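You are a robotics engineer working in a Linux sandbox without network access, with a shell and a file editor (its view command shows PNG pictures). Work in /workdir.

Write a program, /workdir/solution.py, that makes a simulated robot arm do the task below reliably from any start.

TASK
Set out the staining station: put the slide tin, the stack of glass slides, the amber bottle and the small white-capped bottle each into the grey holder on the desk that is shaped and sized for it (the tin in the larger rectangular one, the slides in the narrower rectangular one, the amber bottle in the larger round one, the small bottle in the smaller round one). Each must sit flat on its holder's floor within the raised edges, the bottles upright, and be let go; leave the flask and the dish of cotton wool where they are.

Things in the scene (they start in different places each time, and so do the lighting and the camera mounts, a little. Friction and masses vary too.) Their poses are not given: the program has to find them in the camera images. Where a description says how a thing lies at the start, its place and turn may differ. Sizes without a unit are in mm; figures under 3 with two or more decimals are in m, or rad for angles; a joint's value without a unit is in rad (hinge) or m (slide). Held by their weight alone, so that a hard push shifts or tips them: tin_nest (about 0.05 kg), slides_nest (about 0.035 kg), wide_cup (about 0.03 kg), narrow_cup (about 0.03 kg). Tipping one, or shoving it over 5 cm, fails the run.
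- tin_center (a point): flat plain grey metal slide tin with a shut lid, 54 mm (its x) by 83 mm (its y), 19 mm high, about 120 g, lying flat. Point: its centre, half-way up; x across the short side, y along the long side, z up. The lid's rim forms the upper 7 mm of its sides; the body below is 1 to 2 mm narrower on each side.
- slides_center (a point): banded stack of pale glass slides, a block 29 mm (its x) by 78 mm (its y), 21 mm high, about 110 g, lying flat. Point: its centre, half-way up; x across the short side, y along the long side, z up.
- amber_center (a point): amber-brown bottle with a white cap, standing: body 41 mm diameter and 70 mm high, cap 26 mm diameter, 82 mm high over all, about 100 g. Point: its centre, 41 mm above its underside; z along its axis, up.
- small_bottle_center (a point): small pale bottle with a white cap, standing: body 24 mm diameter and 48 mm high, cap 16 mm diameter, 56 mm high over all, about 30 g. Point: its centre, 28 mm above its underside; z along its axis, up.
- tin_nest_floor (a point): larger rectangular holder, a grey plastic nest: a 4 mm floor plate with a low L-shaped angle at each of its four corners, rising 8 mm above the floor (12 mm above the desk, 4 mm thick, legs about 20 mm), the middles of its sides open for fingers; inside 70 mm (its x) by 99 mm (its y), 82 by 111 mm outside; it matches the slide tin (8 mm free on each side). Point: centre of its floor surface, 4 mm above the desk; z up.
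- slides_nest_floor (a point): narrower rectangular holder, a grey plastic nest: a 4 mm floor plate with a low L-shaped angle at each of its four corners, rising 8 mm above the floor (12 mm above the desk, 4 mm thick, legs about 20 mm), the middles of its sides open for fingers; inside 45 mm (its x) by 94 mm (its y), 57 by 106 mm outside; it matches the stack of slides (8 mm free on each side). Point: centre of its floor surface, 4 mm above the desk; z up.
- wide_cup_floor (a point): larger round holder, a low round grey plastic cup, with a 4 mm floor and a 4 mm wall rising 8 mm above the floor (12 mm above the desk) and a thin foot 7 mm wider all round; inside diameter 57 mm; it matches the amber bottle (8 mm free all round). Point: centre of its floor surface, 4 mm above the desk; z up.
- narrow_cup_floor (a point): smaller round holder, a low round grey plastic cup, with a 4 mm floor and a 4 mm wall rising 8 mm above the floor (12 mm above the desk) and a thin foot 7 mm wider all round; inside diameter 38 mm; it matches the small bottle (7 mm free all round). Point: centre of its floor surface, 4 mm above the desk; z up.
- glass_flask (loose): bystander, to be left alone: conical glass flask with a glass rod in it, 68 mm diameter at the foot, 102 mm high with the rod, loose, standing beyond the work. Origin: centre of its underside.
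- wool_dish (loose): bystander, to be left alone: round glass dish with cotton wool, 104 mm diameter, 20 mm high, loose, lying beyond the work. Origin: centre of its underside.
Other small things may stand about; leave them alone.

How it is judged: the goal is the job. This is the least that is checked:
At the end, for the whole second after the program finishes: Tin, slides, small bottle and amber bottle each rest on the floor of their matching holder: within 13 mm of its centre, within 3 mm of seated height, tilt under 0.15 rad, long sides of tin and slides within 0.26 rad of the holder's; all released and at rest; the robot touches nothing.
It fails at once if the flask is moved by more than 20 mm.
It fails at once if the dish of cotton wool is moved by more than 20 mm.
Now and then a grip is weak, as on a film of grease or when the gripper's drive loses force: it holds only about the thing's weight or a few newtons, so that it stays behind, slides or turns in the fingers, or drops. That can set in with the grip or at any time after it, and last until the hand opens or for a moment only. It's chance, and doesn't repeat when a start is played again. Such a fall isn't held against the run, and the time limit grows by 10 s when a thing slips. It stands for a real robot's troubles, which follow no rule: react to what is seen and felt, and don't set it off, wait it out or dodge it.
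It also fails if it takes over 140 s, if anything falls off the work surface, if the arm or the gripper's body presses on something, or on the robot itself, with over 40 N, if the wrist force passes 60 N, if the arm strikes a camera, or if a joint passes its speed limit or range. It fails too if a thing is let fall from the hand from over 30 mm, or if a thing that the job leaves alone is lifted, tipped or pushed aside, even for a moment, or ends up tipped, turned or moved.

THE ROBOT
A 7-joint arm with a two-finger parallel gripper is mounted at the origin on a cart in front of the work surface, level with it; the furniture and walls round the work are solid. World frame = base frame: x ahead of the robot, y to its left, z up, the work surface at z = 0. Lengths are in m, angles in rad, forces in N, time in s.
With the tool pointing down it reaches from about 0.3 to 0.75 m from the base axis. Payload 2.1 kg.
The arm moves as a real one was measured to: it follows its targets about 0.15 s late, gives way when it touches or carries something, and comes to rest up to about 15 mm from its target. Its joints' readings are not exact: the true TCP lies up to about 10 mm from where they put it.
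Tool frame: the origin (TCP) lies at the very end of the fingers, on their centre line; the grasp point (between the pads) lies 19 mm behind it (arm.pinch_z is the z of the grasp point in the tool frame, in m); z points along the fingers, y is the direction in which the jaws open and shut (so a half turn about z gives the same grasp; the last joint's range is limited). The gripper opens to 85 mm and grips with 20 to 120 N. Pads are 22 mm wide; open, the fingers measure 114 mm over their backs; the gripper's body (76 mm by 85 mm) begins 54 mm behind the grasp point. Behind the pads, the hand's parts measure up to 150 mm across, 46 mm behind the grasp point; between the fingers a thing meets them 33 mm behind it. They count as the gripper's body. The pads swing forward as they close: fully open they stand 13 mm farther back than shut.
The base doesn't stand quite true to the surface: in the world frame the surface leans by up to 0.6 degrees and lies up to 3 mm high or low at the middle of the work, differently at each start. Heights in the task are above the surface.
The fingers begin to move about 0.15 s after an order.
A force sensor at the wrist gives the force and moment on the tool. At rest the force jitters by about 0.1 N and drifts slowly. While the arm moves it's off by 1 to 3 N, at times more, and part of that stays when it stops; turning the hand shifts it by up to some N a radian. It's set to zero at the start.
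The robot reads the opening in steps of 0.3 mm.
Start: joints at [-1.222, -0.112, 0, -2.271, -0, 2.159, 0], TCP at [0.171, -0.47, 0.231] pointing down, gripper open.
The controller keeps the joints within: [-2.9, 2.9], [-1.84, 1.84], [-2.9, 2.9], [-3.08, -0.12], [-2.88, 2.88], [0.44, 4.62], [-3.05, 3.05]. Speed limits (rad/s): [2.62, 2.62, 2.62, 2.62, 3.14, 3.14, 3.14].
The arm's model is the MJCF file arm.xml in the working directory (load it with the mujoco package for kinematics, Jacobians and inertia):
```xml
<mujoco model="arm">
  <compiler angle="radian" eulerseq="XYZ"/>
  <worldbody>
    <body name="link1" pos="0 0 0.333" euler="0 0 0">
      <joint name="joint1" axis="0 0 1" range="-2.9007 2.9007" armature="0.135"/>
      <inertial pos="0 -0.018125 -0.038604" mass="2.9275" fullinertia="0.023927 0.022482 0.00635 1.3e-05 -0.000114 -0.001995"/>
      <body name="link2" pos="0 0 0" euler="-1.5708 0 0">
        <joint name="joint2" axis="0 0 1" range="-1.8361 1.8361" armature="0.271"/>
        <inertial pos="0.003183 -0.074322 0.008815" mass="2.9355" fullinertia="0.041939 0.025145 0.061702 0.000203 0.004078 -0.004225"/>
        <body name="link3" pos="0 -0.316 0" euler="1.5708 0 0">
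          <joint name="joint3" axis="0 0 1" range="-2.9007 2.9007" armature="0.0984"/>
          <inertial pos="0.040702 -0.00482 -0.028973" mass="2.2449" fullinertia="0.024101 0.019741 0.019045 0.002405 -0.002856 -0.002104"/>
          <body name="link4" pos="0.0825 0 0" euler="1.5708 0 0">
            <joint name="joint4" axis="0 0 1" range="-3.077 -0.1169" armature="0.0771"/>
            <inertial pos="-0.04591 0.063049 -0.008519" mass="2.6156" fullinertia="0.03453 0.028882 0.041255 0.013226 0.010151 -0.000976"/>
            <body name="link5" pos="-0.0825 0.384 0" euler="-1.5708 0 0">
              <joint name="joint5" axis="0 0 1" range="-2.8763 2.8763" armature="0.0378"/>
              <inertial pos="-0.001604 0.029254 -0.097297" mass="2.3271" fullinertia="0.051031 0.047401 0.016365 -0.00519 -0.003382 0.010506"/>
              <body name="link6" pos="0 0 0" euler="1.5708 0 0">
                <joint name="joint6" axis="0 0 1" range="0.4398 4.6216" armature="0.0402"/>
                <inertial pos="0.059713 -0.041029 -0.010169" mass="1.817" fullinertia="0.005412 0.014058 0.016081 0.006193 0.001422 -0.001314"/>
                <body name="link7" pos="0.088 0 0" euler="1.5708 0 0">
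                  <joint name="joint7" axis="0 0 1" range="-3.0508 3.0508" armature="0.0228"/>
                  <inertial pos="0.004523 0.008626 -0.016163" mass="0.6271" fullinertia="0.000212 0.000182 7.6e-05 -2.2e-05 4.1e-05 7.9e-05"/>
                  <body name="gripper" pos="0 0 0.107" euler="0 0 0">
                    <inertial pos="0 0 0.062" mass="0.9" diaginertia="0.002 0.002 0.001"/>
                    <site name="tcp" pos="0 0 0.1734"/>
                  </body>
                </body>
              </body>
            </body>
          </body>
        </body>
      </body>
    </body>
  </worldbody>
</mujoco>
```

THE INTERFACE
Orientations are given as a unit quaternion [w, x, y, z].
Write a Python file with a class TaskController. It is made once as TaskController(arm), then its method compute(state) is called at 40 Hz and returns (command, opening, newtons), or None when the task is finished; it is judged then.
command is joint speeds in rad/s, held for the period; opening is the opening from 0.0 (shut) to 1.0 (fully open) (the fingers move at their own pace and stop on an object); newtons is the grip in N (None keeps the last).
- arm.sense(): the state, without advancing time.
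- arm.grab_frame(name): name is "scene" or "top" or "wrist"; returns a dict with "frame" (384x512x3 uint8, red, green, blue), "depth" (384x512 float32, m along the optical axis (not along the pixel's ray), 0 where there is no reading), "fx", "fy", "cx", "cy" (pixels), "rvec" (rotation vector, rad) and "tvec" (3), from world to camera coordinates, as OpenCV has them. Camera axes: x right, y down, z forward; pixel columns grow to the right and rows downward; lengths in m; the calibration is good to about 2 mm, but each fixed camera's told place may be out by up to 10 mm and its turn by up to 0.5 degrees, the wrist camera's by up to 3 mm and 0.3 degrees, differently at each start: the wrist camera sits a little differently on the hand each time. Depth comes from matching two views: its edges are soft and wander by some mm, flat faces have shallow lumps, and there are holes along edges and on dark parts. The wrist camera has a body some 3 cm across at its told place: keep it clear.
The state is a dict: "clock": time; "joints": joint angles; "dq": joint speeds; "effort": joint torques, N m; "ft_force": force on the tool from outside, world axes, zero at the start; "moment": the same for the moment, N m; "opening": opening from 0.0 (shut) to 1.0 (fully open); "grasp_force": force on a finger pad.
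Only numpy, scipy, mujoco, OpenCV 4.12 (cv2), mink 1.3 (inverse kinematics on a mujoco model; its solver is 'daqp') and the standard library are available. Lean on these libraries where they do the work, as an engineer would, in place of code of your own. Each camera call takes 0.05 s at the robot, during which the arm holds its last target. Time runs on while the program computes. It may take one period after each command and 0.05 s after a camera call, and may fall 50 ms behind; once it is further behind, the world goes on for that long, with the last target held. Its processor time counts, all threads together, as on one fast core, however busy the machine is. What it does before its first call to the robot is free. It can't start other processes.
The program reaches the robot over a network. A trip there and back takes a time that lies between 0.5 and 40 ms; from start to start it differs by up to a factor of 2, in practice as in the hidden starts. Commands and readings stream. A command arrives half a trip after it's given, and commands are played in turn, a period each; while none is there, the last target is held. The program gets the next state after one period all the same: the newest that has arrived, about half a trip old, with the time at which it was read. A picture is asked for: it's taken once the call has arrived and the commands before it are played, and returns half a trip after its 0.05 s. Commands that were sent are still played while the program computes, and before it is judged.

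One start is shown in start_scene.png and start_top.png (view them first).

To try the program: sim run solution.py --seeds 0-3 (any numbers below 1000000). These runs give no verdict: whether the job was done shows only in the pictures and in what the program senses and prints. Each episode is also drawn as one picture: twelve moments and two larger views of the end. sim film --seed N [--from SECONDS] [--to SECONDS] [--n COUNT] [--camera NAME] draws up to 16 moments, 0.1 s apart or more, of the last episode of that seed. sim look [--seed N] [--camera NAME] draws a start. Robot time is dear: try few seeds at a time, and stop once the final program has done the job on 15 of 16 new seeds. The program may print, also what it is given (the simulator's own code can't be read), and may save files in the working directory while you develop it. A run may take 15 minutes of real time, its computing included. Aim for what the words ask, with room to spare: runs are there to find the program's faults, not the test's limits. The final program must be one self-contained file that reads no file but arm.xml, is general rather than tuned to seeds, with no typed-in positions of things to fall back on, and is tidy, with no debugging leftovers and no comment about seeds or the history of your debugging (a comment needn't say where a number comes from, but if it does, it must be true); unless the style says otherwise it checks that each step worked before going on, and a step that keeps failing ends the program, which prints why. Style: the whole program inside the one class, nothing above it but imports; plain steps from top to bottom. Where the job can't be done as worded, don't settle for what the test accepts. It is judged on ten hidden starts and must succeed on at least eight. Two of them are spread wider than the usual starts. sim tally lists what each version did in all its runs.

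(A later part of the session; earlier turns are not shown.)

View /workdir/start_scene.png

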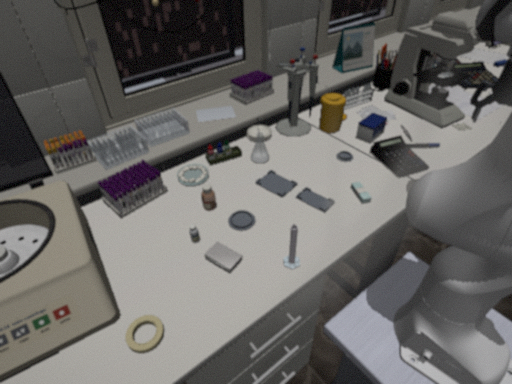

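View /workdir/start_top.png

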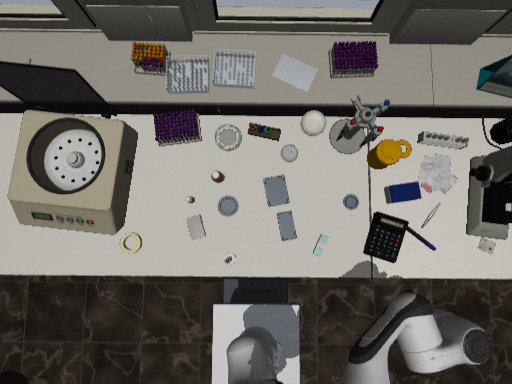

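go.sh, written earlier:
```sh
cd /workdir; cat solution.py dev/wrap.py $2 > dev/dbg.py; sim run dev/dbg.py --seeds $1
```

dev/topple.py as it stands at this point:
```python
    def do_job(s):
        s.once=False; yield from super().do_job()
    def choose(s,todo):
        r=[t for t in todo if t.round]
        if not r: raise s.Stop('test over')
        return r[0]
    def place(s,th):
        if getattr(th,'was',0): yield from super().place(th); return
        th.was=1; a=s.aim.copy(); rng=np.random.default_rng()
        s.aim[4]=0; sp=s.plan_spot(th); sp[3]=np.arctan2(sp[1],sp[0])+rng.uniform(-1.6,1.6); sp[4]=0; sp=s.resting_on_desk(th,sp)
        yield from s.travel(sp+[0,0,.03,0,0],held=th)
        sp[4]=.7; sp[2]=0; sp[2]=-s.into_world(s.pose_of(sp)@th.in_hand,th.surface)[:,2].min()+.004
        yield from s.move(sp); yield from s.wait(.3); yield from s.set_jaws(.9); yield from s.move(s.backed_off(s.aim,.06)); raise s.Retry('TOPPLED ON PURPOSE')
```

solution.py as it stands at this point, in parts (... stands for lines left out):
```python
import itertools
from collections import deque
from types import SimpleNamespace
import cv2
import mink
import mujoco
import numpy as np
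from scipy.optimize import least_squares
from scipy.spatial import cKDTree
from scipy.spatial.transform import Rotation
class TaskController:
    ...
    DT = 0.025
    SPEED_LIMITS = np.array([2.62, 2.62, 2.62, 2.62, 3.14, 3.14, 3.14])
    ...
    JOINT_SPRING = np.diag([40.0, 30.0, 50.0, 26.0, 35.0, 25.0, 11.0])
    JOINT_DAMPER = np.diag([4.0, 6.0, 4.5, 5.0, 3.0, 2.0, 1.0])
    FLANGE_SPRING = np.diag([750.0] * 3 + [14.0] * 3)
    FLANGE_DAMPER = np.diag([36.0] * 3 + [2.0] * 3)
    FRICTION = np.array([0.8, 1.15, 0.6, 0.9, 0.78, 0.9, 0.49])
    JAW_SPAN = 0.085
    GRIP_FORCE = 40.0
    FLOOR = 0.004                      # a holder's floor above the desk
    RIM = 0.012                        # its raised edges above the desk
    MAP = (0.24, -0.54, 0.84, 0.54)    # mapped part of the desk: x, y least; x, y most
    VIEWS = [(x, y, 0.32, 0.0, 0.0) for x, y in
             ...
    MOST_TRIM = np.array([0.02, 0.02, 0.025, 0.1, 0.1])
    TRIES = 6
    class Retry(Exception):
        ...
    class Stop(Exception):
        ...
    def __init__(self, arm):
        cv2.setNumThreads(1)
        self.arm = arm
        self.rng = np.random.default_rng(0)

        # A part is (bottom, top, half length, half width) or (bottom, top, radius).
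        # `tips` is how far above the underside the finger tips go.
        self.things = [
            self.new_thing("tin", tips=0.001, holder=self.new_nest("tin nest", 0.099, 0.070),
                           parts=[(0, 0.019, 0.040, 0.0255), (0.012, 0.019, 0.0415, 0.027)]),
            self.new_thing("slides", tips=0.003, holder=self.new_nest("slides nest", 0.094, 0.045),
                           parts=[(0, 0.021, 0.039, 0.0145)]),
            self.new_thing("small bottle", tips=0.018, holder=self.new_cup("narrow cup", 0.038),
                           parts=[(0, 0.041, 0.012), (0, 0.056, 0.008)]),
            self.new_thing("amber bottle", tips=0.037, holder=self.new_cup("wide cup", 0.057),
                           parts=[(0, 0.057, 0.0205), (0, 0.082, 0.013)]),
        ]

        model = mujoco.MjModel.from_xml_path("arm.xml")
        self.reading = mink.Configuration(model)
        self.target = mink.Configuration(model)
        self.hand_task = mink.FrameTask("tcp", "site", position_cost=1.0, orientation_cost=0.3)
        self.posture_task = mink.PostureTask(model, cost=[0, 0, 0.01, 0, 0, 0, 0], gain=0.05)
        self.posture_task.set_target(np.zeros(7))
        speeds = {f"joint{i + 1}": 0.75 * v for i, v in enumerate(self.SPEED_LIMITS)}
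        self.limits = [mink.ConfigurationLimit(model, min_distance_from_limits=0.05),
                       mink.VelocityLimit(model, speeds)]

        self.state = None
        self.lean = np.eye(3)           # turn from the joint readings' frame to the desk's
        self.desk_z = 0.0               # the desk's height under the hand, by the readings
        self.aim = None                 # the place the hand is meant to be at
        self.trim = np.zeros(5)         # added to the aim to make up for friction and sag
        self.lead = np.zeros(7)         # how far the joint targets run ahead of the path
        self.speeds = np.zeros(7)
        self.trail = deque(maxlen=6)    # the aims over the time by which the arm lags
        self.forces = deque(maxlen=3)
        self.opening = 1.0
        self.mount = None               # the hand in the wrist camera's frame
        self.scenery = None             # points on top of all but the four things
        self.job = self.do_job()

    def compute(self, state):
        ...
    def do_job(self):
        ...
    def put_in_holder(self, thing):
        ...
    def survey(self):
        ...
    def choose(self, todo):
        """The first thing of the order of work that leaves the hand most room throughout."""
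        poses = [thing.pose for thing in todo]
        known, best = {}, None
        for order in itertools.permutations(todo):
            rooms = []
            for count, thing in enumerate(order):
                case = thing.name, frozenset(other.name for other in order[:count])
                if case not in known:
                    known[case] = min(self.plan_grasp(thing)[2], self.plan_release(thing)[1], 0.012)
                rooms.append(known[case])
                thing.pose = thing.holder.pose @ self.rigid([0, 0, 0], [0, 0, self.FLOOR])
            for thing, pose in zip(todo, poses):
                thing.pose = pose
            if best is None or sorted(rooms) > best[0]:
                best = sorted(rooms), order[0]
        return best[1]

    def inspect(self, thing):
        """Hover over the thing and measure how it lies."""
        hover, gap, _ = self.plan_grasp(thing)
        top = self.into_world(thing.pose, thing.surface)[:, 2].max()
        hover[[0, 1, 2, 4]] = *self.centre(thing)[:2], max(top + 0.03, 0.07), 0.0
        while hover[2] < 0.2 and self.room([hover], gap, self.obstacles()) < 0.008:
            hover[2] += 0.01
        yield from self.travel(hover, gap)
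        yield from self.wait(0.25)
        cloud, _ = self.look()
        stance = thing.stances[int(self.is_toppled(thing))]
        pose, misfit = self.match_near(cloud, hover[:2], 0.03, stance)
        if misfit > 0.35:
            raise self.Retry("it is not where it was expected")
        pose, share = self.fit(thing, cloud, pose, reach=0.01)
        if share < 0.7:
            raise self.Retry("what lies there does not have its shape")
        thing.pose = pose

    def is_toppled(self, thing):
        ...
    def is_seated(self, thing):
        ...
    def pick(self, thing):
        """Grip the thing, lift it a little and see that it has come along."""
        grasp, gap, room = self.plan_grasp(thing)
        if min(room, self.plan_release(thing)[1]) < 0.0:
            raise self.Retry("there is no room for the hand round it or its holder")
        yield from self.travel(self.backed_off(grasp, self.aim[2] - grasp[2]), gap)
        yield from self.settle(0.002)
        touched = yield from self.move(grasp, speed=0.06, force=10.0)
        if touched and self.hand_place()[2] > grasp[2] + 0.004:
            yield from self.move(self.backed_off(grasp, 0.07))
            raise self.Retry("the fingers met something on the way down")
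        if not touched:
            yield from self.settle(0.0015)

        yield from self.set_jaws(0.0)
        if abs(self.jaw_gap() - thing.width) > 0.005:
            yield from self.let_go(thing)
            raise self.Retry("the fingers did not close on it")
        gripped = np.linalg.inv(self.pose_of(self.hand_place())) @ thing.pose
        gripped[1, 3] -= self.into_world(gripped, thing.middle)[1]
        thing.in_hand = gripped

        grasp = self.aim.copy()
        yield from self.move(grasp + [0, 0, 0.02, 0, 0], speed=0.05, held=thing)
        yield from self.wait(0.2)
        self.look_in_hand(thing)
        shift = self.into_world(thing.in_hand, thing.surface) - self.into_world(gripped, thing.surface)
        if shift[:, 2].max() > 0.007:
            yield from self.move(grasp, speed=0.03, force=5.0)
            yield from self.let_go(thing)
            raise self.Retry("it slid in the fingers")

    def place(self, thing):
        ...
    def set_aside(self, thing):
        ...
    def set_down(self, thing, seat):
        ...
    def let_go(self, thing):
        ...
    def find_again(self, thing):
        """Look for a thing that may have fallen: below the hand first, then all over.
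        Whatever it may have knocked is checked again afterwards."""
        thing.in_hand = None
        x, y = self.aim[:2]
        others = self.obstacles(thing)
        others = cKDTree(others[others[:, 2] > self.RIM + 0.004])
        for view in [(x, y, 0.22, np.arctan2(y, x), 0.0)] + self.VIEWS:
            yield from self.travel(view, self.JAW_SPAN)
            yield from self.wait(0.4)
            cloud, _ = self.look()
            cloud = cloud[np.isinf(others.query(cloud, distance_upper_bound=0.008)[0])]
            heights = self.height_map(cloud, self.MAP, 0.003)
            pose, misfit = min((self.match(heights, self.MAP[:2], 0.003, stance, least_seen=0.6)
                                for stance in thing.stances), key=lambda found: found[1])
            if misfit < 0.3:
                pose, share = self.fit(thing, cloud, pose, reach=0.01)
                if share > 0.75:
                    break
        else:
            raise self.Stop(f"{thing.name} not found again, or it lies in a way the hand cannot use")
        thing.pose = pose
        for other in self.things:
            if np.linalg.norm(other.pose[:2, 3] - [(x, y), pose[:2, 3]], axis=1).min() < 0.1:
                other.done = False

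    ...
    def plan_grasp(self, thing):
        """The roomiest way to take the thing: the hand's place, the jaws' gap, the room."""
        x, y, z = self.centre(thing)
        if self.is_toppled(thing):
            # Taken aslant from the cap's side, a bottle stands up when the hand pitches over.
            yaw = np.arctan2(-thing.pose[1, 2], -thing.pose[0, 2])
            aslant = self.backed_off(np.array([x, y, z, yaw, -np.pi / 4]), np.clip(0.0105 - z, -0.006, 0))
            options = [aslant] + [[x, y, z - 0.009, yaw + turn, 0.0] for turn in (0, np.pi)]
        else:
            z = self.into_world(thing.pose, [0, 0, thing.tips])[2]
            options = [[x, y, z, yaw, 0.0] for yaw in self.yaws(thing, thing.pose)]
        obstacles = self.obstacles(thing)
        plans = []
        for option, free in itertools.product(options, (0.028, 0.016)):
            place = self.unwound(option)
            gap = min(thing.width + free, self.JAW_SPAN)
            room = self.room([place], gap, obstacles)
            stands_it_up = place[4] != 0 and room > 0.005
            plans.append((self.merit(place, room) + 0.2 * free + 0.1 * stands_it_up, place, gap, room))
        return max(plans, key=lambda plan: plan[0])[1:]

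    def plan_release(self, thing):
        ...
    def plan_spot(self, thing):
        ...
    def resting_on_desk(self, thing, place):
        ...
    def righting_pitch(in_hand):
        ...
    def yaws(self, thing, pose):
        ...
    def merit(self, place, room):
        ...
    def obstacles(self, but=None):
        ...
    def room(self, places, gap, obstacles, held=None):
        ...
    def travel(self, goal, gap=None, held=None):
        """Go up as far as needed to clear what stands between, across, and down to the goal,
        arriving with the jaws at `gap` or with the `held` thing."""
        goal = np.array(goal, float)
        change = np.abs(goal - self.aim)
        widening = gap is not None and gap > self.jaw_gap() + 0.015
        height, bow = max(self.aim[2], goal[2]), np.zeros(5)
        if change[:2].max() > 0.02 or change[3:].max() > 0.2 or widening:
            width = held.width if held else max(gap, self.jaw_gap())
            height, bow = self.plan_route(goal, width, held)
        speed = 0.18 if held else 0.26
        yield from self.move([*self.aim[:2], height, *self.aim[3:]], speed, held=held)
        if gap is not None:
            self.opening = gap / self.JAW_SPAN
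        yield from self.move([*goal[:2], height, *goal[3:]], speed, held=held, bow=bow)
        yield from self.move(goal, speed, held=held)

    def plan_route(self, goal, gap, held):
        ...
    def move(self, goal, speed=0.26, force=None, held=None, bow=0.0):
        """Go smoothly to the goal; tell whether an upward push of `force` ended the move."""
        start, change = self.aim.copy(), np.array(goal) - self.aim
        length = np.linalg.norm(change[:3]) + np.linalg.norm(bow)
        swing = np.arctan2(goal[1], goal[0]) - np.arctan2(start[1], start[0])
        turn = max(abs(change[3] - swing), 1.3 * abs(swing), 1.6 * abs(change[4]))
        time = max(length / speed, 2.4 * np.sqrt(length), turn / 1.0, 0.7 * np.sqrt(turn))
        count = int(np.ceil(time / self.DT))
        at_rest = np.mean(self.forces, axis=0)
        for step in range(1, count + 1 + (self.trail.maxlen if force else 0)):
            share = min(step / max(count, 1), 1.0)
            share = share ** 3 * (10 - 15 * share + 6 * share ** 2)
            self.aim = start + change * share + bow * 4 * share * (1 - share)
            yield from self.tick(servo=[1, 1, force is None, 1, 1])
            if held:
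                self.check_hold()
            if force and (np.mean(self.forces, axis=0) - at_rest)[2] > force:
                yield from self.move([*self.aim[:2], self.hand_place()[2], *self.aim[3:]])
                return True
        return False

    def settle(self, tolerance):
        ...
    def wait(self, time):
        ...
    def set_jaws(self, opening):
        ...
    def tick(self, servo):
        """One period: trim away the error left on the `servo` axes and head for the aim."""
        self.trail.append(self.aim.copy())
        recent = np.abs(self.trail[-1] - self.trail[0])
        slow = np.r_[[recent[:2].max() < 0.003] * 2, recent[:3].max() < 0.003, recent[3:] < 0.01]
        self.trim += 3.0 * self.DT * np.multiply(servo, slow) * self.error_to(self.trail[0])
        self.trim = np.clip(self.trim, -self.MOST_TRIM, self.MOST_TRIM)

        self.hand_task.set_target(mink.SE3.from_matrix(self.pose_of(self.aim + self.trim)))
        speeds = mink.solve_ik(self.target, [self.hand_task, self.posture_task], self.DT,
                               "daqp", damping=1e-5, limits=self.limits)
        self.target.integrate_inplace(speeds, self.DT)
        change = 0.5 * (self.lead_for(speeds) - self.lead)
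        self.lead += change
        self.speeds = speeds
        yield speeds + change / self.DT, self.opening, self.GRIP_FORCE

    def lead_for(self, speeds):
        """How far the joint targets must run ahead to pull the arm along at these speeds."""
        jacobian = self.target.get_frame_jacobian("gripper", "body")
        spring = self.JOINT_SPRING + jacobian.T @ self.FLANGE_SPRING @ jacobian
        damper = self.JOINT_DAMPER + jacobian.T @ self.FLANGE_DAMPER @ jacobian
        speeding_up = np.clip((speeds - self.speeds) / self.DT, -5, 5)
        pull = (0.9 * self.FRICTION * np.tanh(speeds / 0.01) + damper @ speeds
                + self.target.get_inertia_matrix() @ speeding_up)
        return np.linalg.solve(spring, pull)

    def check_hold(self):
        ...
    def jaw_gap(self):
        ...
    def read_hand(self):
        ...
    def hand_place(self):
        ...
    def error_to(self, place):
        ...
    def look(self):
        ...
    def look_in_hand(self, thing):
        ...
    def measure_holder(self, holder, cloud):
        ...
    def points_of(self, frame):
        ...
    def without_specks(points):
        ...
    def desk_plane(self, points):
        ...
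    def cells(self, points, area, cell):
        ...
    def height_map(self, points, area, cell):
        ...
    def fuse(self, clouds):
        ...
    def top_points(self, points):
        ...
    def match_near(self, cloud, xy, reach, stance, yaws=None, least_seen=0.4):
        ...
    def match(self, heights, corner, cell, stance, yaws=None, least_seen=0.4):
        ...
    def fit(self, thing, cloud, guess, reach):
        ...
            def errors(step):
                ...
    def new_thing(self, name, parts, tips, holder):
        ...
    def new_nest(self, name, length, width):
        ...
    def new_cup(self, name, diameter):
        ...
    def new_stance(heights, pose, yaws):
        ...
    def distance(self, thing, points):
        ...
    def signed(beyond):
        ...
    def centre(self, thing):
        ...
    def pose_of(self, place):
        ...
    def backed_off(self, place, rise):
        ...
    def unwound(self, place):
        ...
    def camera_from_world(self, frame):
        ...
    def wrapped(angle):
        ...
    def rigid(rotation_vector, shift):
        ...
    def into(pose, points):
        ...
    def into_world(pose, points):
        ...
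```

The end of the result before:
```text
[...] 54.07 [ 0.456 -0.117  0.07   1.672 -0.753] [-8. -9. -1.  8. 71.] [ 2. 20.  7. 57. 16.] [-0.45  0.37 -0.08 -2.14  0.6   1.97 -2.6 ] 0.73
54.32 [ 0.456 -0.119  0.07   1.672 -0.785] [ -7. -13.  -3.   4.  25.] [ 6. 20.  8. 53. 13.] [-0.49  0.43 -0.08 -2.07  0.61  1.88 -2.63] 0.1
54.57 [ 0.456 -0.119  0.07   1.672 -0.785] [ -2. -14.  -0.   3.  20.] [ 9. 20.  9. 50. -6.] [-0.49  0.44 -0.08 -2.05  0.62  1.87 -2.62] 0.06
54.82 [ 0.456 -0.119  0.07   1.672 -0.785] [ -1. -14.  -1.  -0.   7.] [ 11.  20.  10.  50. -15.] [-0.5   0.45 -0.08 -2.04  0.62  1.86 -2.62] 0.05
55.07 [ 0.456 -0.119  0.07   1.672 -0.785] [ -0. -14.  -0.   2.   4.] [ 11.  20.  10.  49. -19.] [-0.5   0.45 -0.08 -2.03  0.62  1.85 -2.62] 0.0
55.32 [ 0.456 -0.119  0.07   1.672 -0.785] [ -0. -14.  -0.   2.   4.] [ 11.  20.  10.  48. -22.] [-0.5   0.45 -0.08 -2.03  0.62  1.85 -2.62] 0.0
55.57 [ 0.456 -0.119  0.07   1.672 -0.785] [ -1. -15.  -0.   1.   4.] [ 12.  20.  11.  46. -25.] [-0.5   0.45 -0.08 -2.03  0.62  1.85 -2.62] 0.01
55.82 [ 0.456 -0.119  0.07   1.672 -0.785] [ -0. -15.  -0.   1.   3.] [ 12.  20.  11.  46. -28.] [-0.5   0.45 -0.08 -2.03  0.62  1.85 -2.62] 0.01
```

```bash
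cd /workdir; cat > dev/ed.py <<'E'
s=open('/workdir/solution.py').read()
def R(a,b):
    global s
    assert s.count(a)==1,(s.count(a),a); s=s.replace(a,b)
def B(a,b,new):
    global s
    i=s.index(a);j=s.index(b,i);s=s[:i]+new+s[j:]
def W(): open('/workdir/solution.py','w').write(s)
E
cat > /tmp/p.py <<'E'
exec(open('/workdir/dev/ed.py').read())
B("        change = 0.5 * (self.lead_for","    def lead_for",'''        command = speeds + 0.5 * (self.lead_for(speeds) - self.lead) / self.DT
        command = np.clip(command, -0.8 * self.SPEED_LIMITS, 0.8 * self.SPEED_LIMITS)
        self.lead += (command - speeds) * self.DT
        self.speeds = speeds
        yield command, self.opening, self.GRIP_FORCE

''')
R("0.75 * v for","0.7 * v for")
R("turn / 1.0,","turn / 0.95,")
R('''        widening = gap''','''        if change[3] > 0.5 and max(abs(self.aim[4]), abs(goal[4])) > 0.3:
            # Turning while leaning would take the wrist through its singularity.
            for place in (self.aim.copy(), goal):
                yield from self.travel([*place[:2], max(self.aim[2], 0.09), place[3], 0.0], gap, held)
        widening = gap''')
R('''        yield from self.settle(0.002)
''','''        yield from self.settle(0.002)
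        if grasp[4]:
            # The joint readings err differently with the hand aslant, so measure once more.
            pose, share = self.fit(thing, self.look()[0], thing.pose, reach=0.015)
            if share > 0.7:
                grasp[:3] += self.into_world(pose, thing.middle) - self.centre(thing)
                grasp[2] = max(grasp[2], 0.0095)
                thing.pose = pose
            yield from self.move(self.backed_off(grasp, 0.04))
            yield from self.settle(0.002)
''')
R("np.clip(0.0105 - z, -0.006, 0)","np.clip(0.0095 - z, -0.006, 0)")
R("if shift[:, 2].max() > 0.007:","if shift[:, 2].max() > (0.015 if self.is_toppled(thing) else 0.007):")
R('''[(x, y, 0.22, np.arctan2(y, x), 0.0)]''','''[(x, y, 0.22, self.aim[3], 0.0)]''')
R('''        thing.pose = pose
        for other in''','''        if not 0.28 < np.linalg.norm(pose[:2, 3]) < 0.78:
            raise self.Stop(f"{thing.name} out of reach")
        thing.pose = pose
        for other in''')
W()
t=open('/workdir/dev/topple.py').read()
t=t.replace("rng.uniform(-1.6,1.6)","rng.choice([-1,1])*(rng.uniform(.3,.8) if np.hypot(*sp[:2])<.53 else 1.5)")
open('/workdir/dev/topple.py','w').write(t)
E
python /tmp/p.py; bash dev/go.sh 1,4 dev/topple.py
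```

```text
seed 1: ran (108.18 s, 3.83 s of it while the program computed)
  peaks (forces smoothed over 0.04 s; joint_speed as a share of its limit): {'wrist_N': 6.78, 'joint_speed': 0.73}
  printed:
    tag 53263688
      12.0 f8 near [-2.  4.] yaw 0.00 mf 0.013
      12.0 f8 fit small bottle share 0.98 d [-1.5 -0.6  0.2] [-0.02  0.05  0.  ] z 0.2 tilt 0.049 gap 51.9
      12.0 f8 PICK small bottle [ 0.439 -0.071  0.018  0.     0.   ] room 0.072 0.071
      15.1 f9 fit small bottle share 0.98 d [-0.2 -1.1 -0.4] [0. 0. 0.] z 21.0 tilt 0.050 gap 21.4
      15.1 f9 route 0.049 [-0. -0.]
    19.9 s: small bottle to be tried again: TOPPLED ON PURPOSE
      22.4 f10 fit small bottle share 0.99 d [ 0.3  1.6 -0.8] [0.07 0.02 0.  ] z 11.7 tilt 1.591 gap 84.9
      26.9 f11 near [-20.   29.4] yaw -0.87 mf 0.025
      26.9 f11 fit small bottle share 1.00 d [0.4 1.  2.9] [0.06 0.02 0.  ] z 11.6 tilt 1.592 gap 51.9
      26.9 f11 PICK small bottle [ 0.448 -0.071  0.01   2.211 -0.785] room 0.014 0.050
      28.5 f12 fit small bottle share 0.99 d [-0.6 -5.6  1.2] [-0.01  0.01 -0.  ] z 12.2 tilt 1.598 gap 51.9
      32.0 f13 fit small bottle share 0.98 d [ 0.5  1.  -1.5] [-0.01 -0.01 -0.  ] z 30.7 tilt 1.582 gap 21.0
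      32.0 f13 route 0.09 [-0.  0.]
      34.5 f13 route 0.09 [-0. -0.]
      35.4 f13 route 0.09 [-0.  0.]
      37.4 f14 fit small bottle share 0.96 d [-0.1 -0.6  0. ] [-0.01  0.   -0.  ] z 26.4 tilt 0.069 gap 21.0
      39.3 f14 touch at 3.8 force 3.5
      39.4 f15 fit small bottle share 0.97 d [-0.1  0.2 -0. ] [-0. -0.  0.] z 1.1 tilt 0.062 gap 21.0
      44.1 f16 near [-4. -6.] yaw 0.00 mf 0.019
      44.1 f16 fit small bottle share 0.97 d [0.2 1.3 0.2] [ 0.04 -0.01 -0.  ] z 0.2 tilt 0.038 gap 51.9
      44.1 f16 PICK small bottle [ 0.428 -0.066  0.018 -0.     0.   ] room 0.080 0.071
      47.3 f17 fit small bottle share 0.98 d [-0.2 -1.3 -0.5] [-0.01  0.01  0.  ] z 21.7 tilt 0.039 gap 21.7
      47.3 f17 route 0.067 [-0. -0.]
      50.0 f18 fit small bottle share 0.99 d [0.4 0.  0.1] [ 0.   -0.01 -0.  ] z 31.0 tilt 0.038 gap 21.7
      50.0 f18 near [-7.  4.] yaw 0.00 mf 0.027
      52.6 f18 touch at 3.8 force 3.5
      52.7 f19 fit small bottle share 0.98 d [-0.2 -0.3  0. ] [-0.01  0.01  0.  ] z 5.0 tilt 0.024 gap 21.7
      54.4 f20 near [0. 0.] yaw 0.00 mf 0.054
      54.4 f20 fit small bottle share 0.97 d [0.7 0.3 4.3] [ 0.03 -0.   -0.  ] z 4.3 tilt 0.035 gap 51.9
      54.4 f20 SEAT small bottle [1.1 0.3 4.3] yaw 0.000 tilt 0.035
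    54.4 s: small bottle seen seated in its holder
      57.5 f21 near [2. 6.] yaw 0.00 mf 0.011
      57.5 f21 fit amber bottle share 0.99 d [ 1.3 -2.5 -0.2] [-0.04 -0.01 -0.  ] z -0.2 tilt 0.046 gap 68.9
      57.5 f21 PICK amber bottle [ 0.597 -0.331  0.037  0.     0.   ] room 0.029 0.085
      60.8 f22 fit amber bottle share 1.00 d [-0.4 -0.3 -0.3] [0.02 0.01 0.  ] z 18.0 tilt 0.006 gap 37.7
      60.8 f22 route 0.069 [-0.  0.]
    65.4 s: amber bottle to be tried again: TOPPLED ON PURPOSE
      67.9 f23 fit amber bottle share 0.99 d [ 0.1 -3.4  1.7] [-0.07  0.03 -0.  ] z 20.4 tilt 1.603 gap 84.9
      69.6 f24 near [-21.5 -36.5] yaw 1.05 mf 0.027
      69.6 f24 fit amber bottle share 0.98 d [ 0.  -1.9  0.4] [-0.08  0.03 -0.  ] z 20.5 tilt 1.603 gap 68.9
      69.6 f24 PICK amber bottle [ 0.599 -0.218  0.01   1.124  0.   ] room 0.009 0.085
      72.6 f25 fit amber bottle share 0.99 d [ 0.3 -0.9 -0.3] [ 0.01 -0.    0.  ] z 38.7 tilt 1.604 gap 39.0
      72.6 f25 route 0.058 [-0. -0.]
      75.2 f26 fit amber bottle share 0.99 d [ 0. -0.  0.] [-0. -0.  0.] z 47.9 tilt 1.608 gap 39.0
      77.6 f26 touch at 1.8 force 3.5
      77.7 f27 fit amber bottle share 1.00 d [0. 0. 0.] [ 0. -0.  0.] z 20.7 tilt 1.600 gap 39.0
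      82.6 f28 near [-17.  -41.5] yaw 1.22 mf 0.024
      82.6 f28 fit amber bottle share 0.99 d [-0.1 -2.5  0.4] [-0.07  0.04 -0.  ] z 20.6 tilt 1.608 gap 68.9
      82.6 f28 PICK amber bottle [ 0.427 -0.129  0.013 -1.85  -0.785] room 0.036 0.081
      84.2 f29 fit amber bottle share 0.99 d [ 0.1 -2.1  3.7] [-0.01 -0.01 -0.  ] z 20.4 tilt 1.601 gap 68.9
      87.2 f30 fit amber bottle share 1.00 d [ 0.7  0.8 -0.8] [-0.01 -0.   -0.  ] z 38.9 tilt 1.598 gap 38.7
      87.2 f30 route 0.067 [-0.  0.]
      91.2 f31 fit amber bottle share 0.99 d [-0.1  0.  -0.1] [-0. -0.  0.] z 35.2 tilt 0.056 gap 38.7
      93.5 f31 touch at 3.8 force 3.5
      93.5 f32 fit amber bottle share 1.00 d [-0.1  0.5  0.1] [0.01 0.   0.  ] z 1.1 tilt 0.050 gap 38.7
      97.0 f33 near [8. 2.] yaw 0.00 mf 0.007
      97.0 f33 fit amber bottle share 0.99 d [ 0.2 -1.1 -0.3] [-0.03 -0.   -0.  ] z -0.3 tilt 0.027 gap 68.9
      97.0 f33 PICK amber bottle [ 0.436 -0.122  0.037 -1.833  0.   ] room 0.043 0.081
      100.4 f34 fit amber bottle share 1.00 d [-0.8  0.4 -0.2] [-0.01 -0.    0.  ] z 20.3 tilt 0.041 gap 38.7
      100.4 f34 route 0.086 [0. 0.]
      102.3 f35 fit amber bottle share 1.00 d [ 0.2 -0.1 -0.1] [-0. -0. -0.] z 31.5 tilt 0.018 gap 38.7
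      102.3 f35 near [-3.  3.] yaw 0.00 mf 0.027
      104.7 f35 touch at 3.6 force 3.5
      104.8 f36 fit amber bottle share 0.99 d [-0.3  0.1  0.1] [0. 0. 0.] z 4.6 tilt 0.016 gap 38.7
      106.7 f37 near [2. 2.] yaw 0.00 mf 0.019
      106.7 f37 fit amber bottle share 0.99 d [-1.1 -2.3  3.7] [-0.04 -0.    0.  ] z 3.7 tilt 0.037 gap 68.9
      106.7 f37 SEAT amber bottle [ 0.1 -0.   3.7] yaw 0.000 tilt 0.037
    106.7 s: amber bottle seen seated in its holder
    Stopped: test over
seed 4: ran (105.81 s, 3.32 s of it while the program computed)
  peaks (forces smoothed over 0.04 s; joint_speed as a share of its limit): {'wrist_N': 4.81, 'joint_speed': 0.64}
  printed:
    tag 53270703
      12.1 f8 near [0. 6.] yaw 0.00 mf 0.018
      12.1 f8 fit small bottle share 0.98 d [0.2 1.  0.3] [ 0.01 -0.01  0.  ] z 0.3 tilt 0.014 gap 51.9
      12.1 f8 PICK small bottle [ 0.693 -0.077  0.018  0.     0.   ] room 0.025 0.048
      15.2 f9 fit small bottle share 0.85 d [-4.3 -1.4 -5.2] [-0.12  0.25  0.01] z 14.4 tilt 0.253 gap 22.4
    17.4 s: small bottle to be tried again: it slid in the fingers
      18.6 f10 fit small bottle share 0.98 d [-2.2 -5.8  0.6] [-0.12  0.04 -0.  ] z 0.6 tilt 0.130 gap 76.0
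      19.9 f11 near [0. 2.] yaw 0.00 mf 0.023
      19.9 f11 fit small bottle share 0.98 d [0.4 0.6 0.2] [-0.02 -0.    0.  ] z 0.2 tilt 0.024 gap 51.9
      19.9 f11 PICK small bottle [ 0.692 -0.074  0.018  0.     0.   ] room 0.028 0.048
      23.0 f12 fit small bottle share 0.99 d [ 0.4  0.4 -0. ] [-0.01 -0.01  0.  ] z 19.4 tilt 0.020 gap 21.7
      23.0 f12 route 0.049 [-0. -0.]
    28.3 s: small bottle to be tried again: TOPPLED ON PURPOSE
      30.8 f13 fit small bottle share 1.00 d [ 0.1 -0.4  1.5] [0.01 0.02 0.  ] z 11.9 tilt 1.589 gap 84.9
      35.3 f14 near [  2. -28.] yaw 1.57 mf 0.024
      35.3 f14 fit small bottle share 0.99 d [0.3 0.2 1.7] [-0.02  0.01  0.  ] z 11.7 tilt 1.585 gap 51.9
      35.3 f14 PICK small bottle [ 6.110e-01  1.000e-03  1.000e-02 -1.552e+00 -7.850e-01] room 0.015 0.032
      37.5 f15 fit small bottle share 0.99 d [-0.4 -1.1  0.8] [ 0.02  0.01 -0.  ] z 12.1 tilt 1.600 gap 51.9
      40.6 f16 fit small bottle share 0.99 d [ 0.7 -1.5 -1.4] [-0.02 -0.01  0.  ] z 31.1 tilt 1.588 gap 21.0
      40.6 f16 route 0.058 [ 0. -0.]
      44.5 f17 fit small bottle share 0.99 d [-0.2  0.1 -0.3] [-0. -0. -0.] z 34.4 tilt 0.041 gap 21.0
      47.2 f18 fit small bottle share 0.98 d [-0.1 -0.3  0. ] [-0.01  0.    0.  ] z 0.2 tilt 0.053 gap 21.0
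      50.4 f19 near [6. 0.] yaw 0.00 mf 0.027
      50.4 f19 fit small bottle share 0.98 d [0.7 0.9 0.2] [ 0.02 -0.05  0.  ] z 0.2 tilt 0.052 gap 51.9
      50.4 f19 PICK small bottle [ 0.617 -0.     0.018 -1.571  0.   ] room 0.055 0.032
      53.5 f20 fit small bottle share 0.98 d [-0.5 -0.  -0.3] [-0.03  0.04  0.  ] z 21.0 tilt 0.006 gap 21.7
      53.5 f20 route 0.067 [ 0. -0.]
      56.6 f21 fit small bottle share 0.97 d [0.  0.2 0.2] [ 0. -0.  0.] z 30.4 tilt 0.013 gap 21.7
      56.6 f21 near [ 2. -1.] yaw 0.00 mf 0.024
      58.7 f21 touch at 4.1 force 3.5
      58.8 f22 fit small bottle share 0.98 d [ 0.   0.  -0.1] [ 0.   -0.01 -0.  ] z 4.9 tilt 0.019 gap 21.7
      61.0 f23 near [-2.  0.] yaw 0.00 mf 0.047
      61.0 f23 fit small bottle share 0.97 d [2.4 0.9 4.3] [ 0.05 -0.04 -0.  ] z 4.3 tilt 0.065 gap 51.9
      61.0 f23 SEAT small bottle [0.5 0.6 4.3] yaw 0.000 tilt 0.065
    61.0 s: small bottle seen seated in its holder
      63.8 f24 near [-6.  6.] yaw 0.00 mf 0.014
      63.8 f24 fit amber bottle share 0.99 d [ 3.1 -1.9 -0.2] [-0.03 -0.04 -0.  ] z -0.2 tilt 0.051 gap 68.9
      63.8 f24 PICK amber bottle [0.604 0.245 0.037 0.    0.   ] room 0.037 0.082
      67.1 f25 fit amber bottle share 0.99 d [-0.7  1.2 -0.1] [ 0.01  0.   -0.  ] z 17.3 tilt 0.038 gap 38.0
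      67.1 f25 route 0.069 [-0. -0.]
    71.8 s: amber bottle to be tried again: TOPPLED ON PURPOSE
      74.3 f26 fit amber bottle share 0.98 d [ 0.  -1.1  0.7] [0.01 0.02 0.  ] z 20.5 tilt 1.589 gap 84.9
      78.9 f27 near [-23.5  38.5] yaw -1.05 mf 0.011
      78.9 f27 fit amber bottle share 0.98 d [ 0.2 -0.2  1.7] [0.   0.01 0.  ] z 20.3 tilt 1.585 gap 68.9
      78.9 f27 PICK amber bottle [ 0.627  0.245  0.014  2.093 -0.785] room 0.020 0.082
      80.6 f28 fit amber bottle share 0.99 d [-0.4 -4.  -0.3] [-0.01  0.01 -0.  ] z 20.7 tilt 1.592 gap 68.9
      83.8 f29 fit amber bottle share 0.99 d [-0.1 -0.9 -0.3] [ 0.01 -0.01 -0.  ] z 38.9 tilt 1.589 gap 39.0
      83.8 f29 route 0.066 [ 0. -0.]
      87.6 f30 fit amber bottle share 0.99 d [ 3.2  0.3 -2.1] [ 0.01 -0.01 -0.  ] z 20.8 tilt 0.037 gap 38.4
      90.3 f31 fit amber bottle share 1.00 d [-0.   0.4 -0. ] [0.01 0.   0.  ] z -0.1 tilt 0.029 gap 38.4
      95.1 f32 near [-2.  0.] yaw 0.00 mf 0.012
      95.1 f32 fit amber bottle share 0.99 d [-0.5 -1.3 -0.3] [-0.02  0.04  0.  ] z -0.3 tilt 0.045 gap 68.9
      95.1 f32 PICK amber bottle [0.577 0.241 0.037 0.524 0.   ] room 0.036 0.082
      98.3 f33 fit amber bottle share 0.99 d [-0.5  1.2 -0.3] [ 0.01 -0.01  0.  ] z 17.7 tilt 0.045 gap 37.7
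      98.3 f33 route 0.088 [ 0. -0.]
      100.2 f34 fit amber bottle share 1.00 d [-0.1 -0.2  0.1] [-0.  0. -0.] z 29.7 tilt 0.015 gap 37.7
      100.2 f34 near [-4.  3.] yaw 0.00 mf 0.028
      102.3 f34 touch at 3.8 force 3.5
      102.4 f35 fit amber bottle share 0.99 d [ 0.  -0.  -0.1] [-0. -0. -0.] z 4.7 tilt 0.010 gap 37.7
      104.3 f36 near [2. 0.] yaw 0.00 mf 0.016
      104.3 f36 fit amber bottle share 0.99 d [-1.3 -0.6  3.7] [-0.01  0.05 -0.  ] z 3.7 tilt 0.048 gap 68.9
      104.3 f36 SEAT amber bottle [ 1.7 -0.4  3.7] yaw 0.000 tilt 0.048
    104.3 s: amber bottle seen seated in its holder
    Stopped: test over
seed 1 drawn, picture: /workdir/pics/film_17_1.png
seed 4 drawn, picture: /workdir/pics/film_17_4.png
2 run
```

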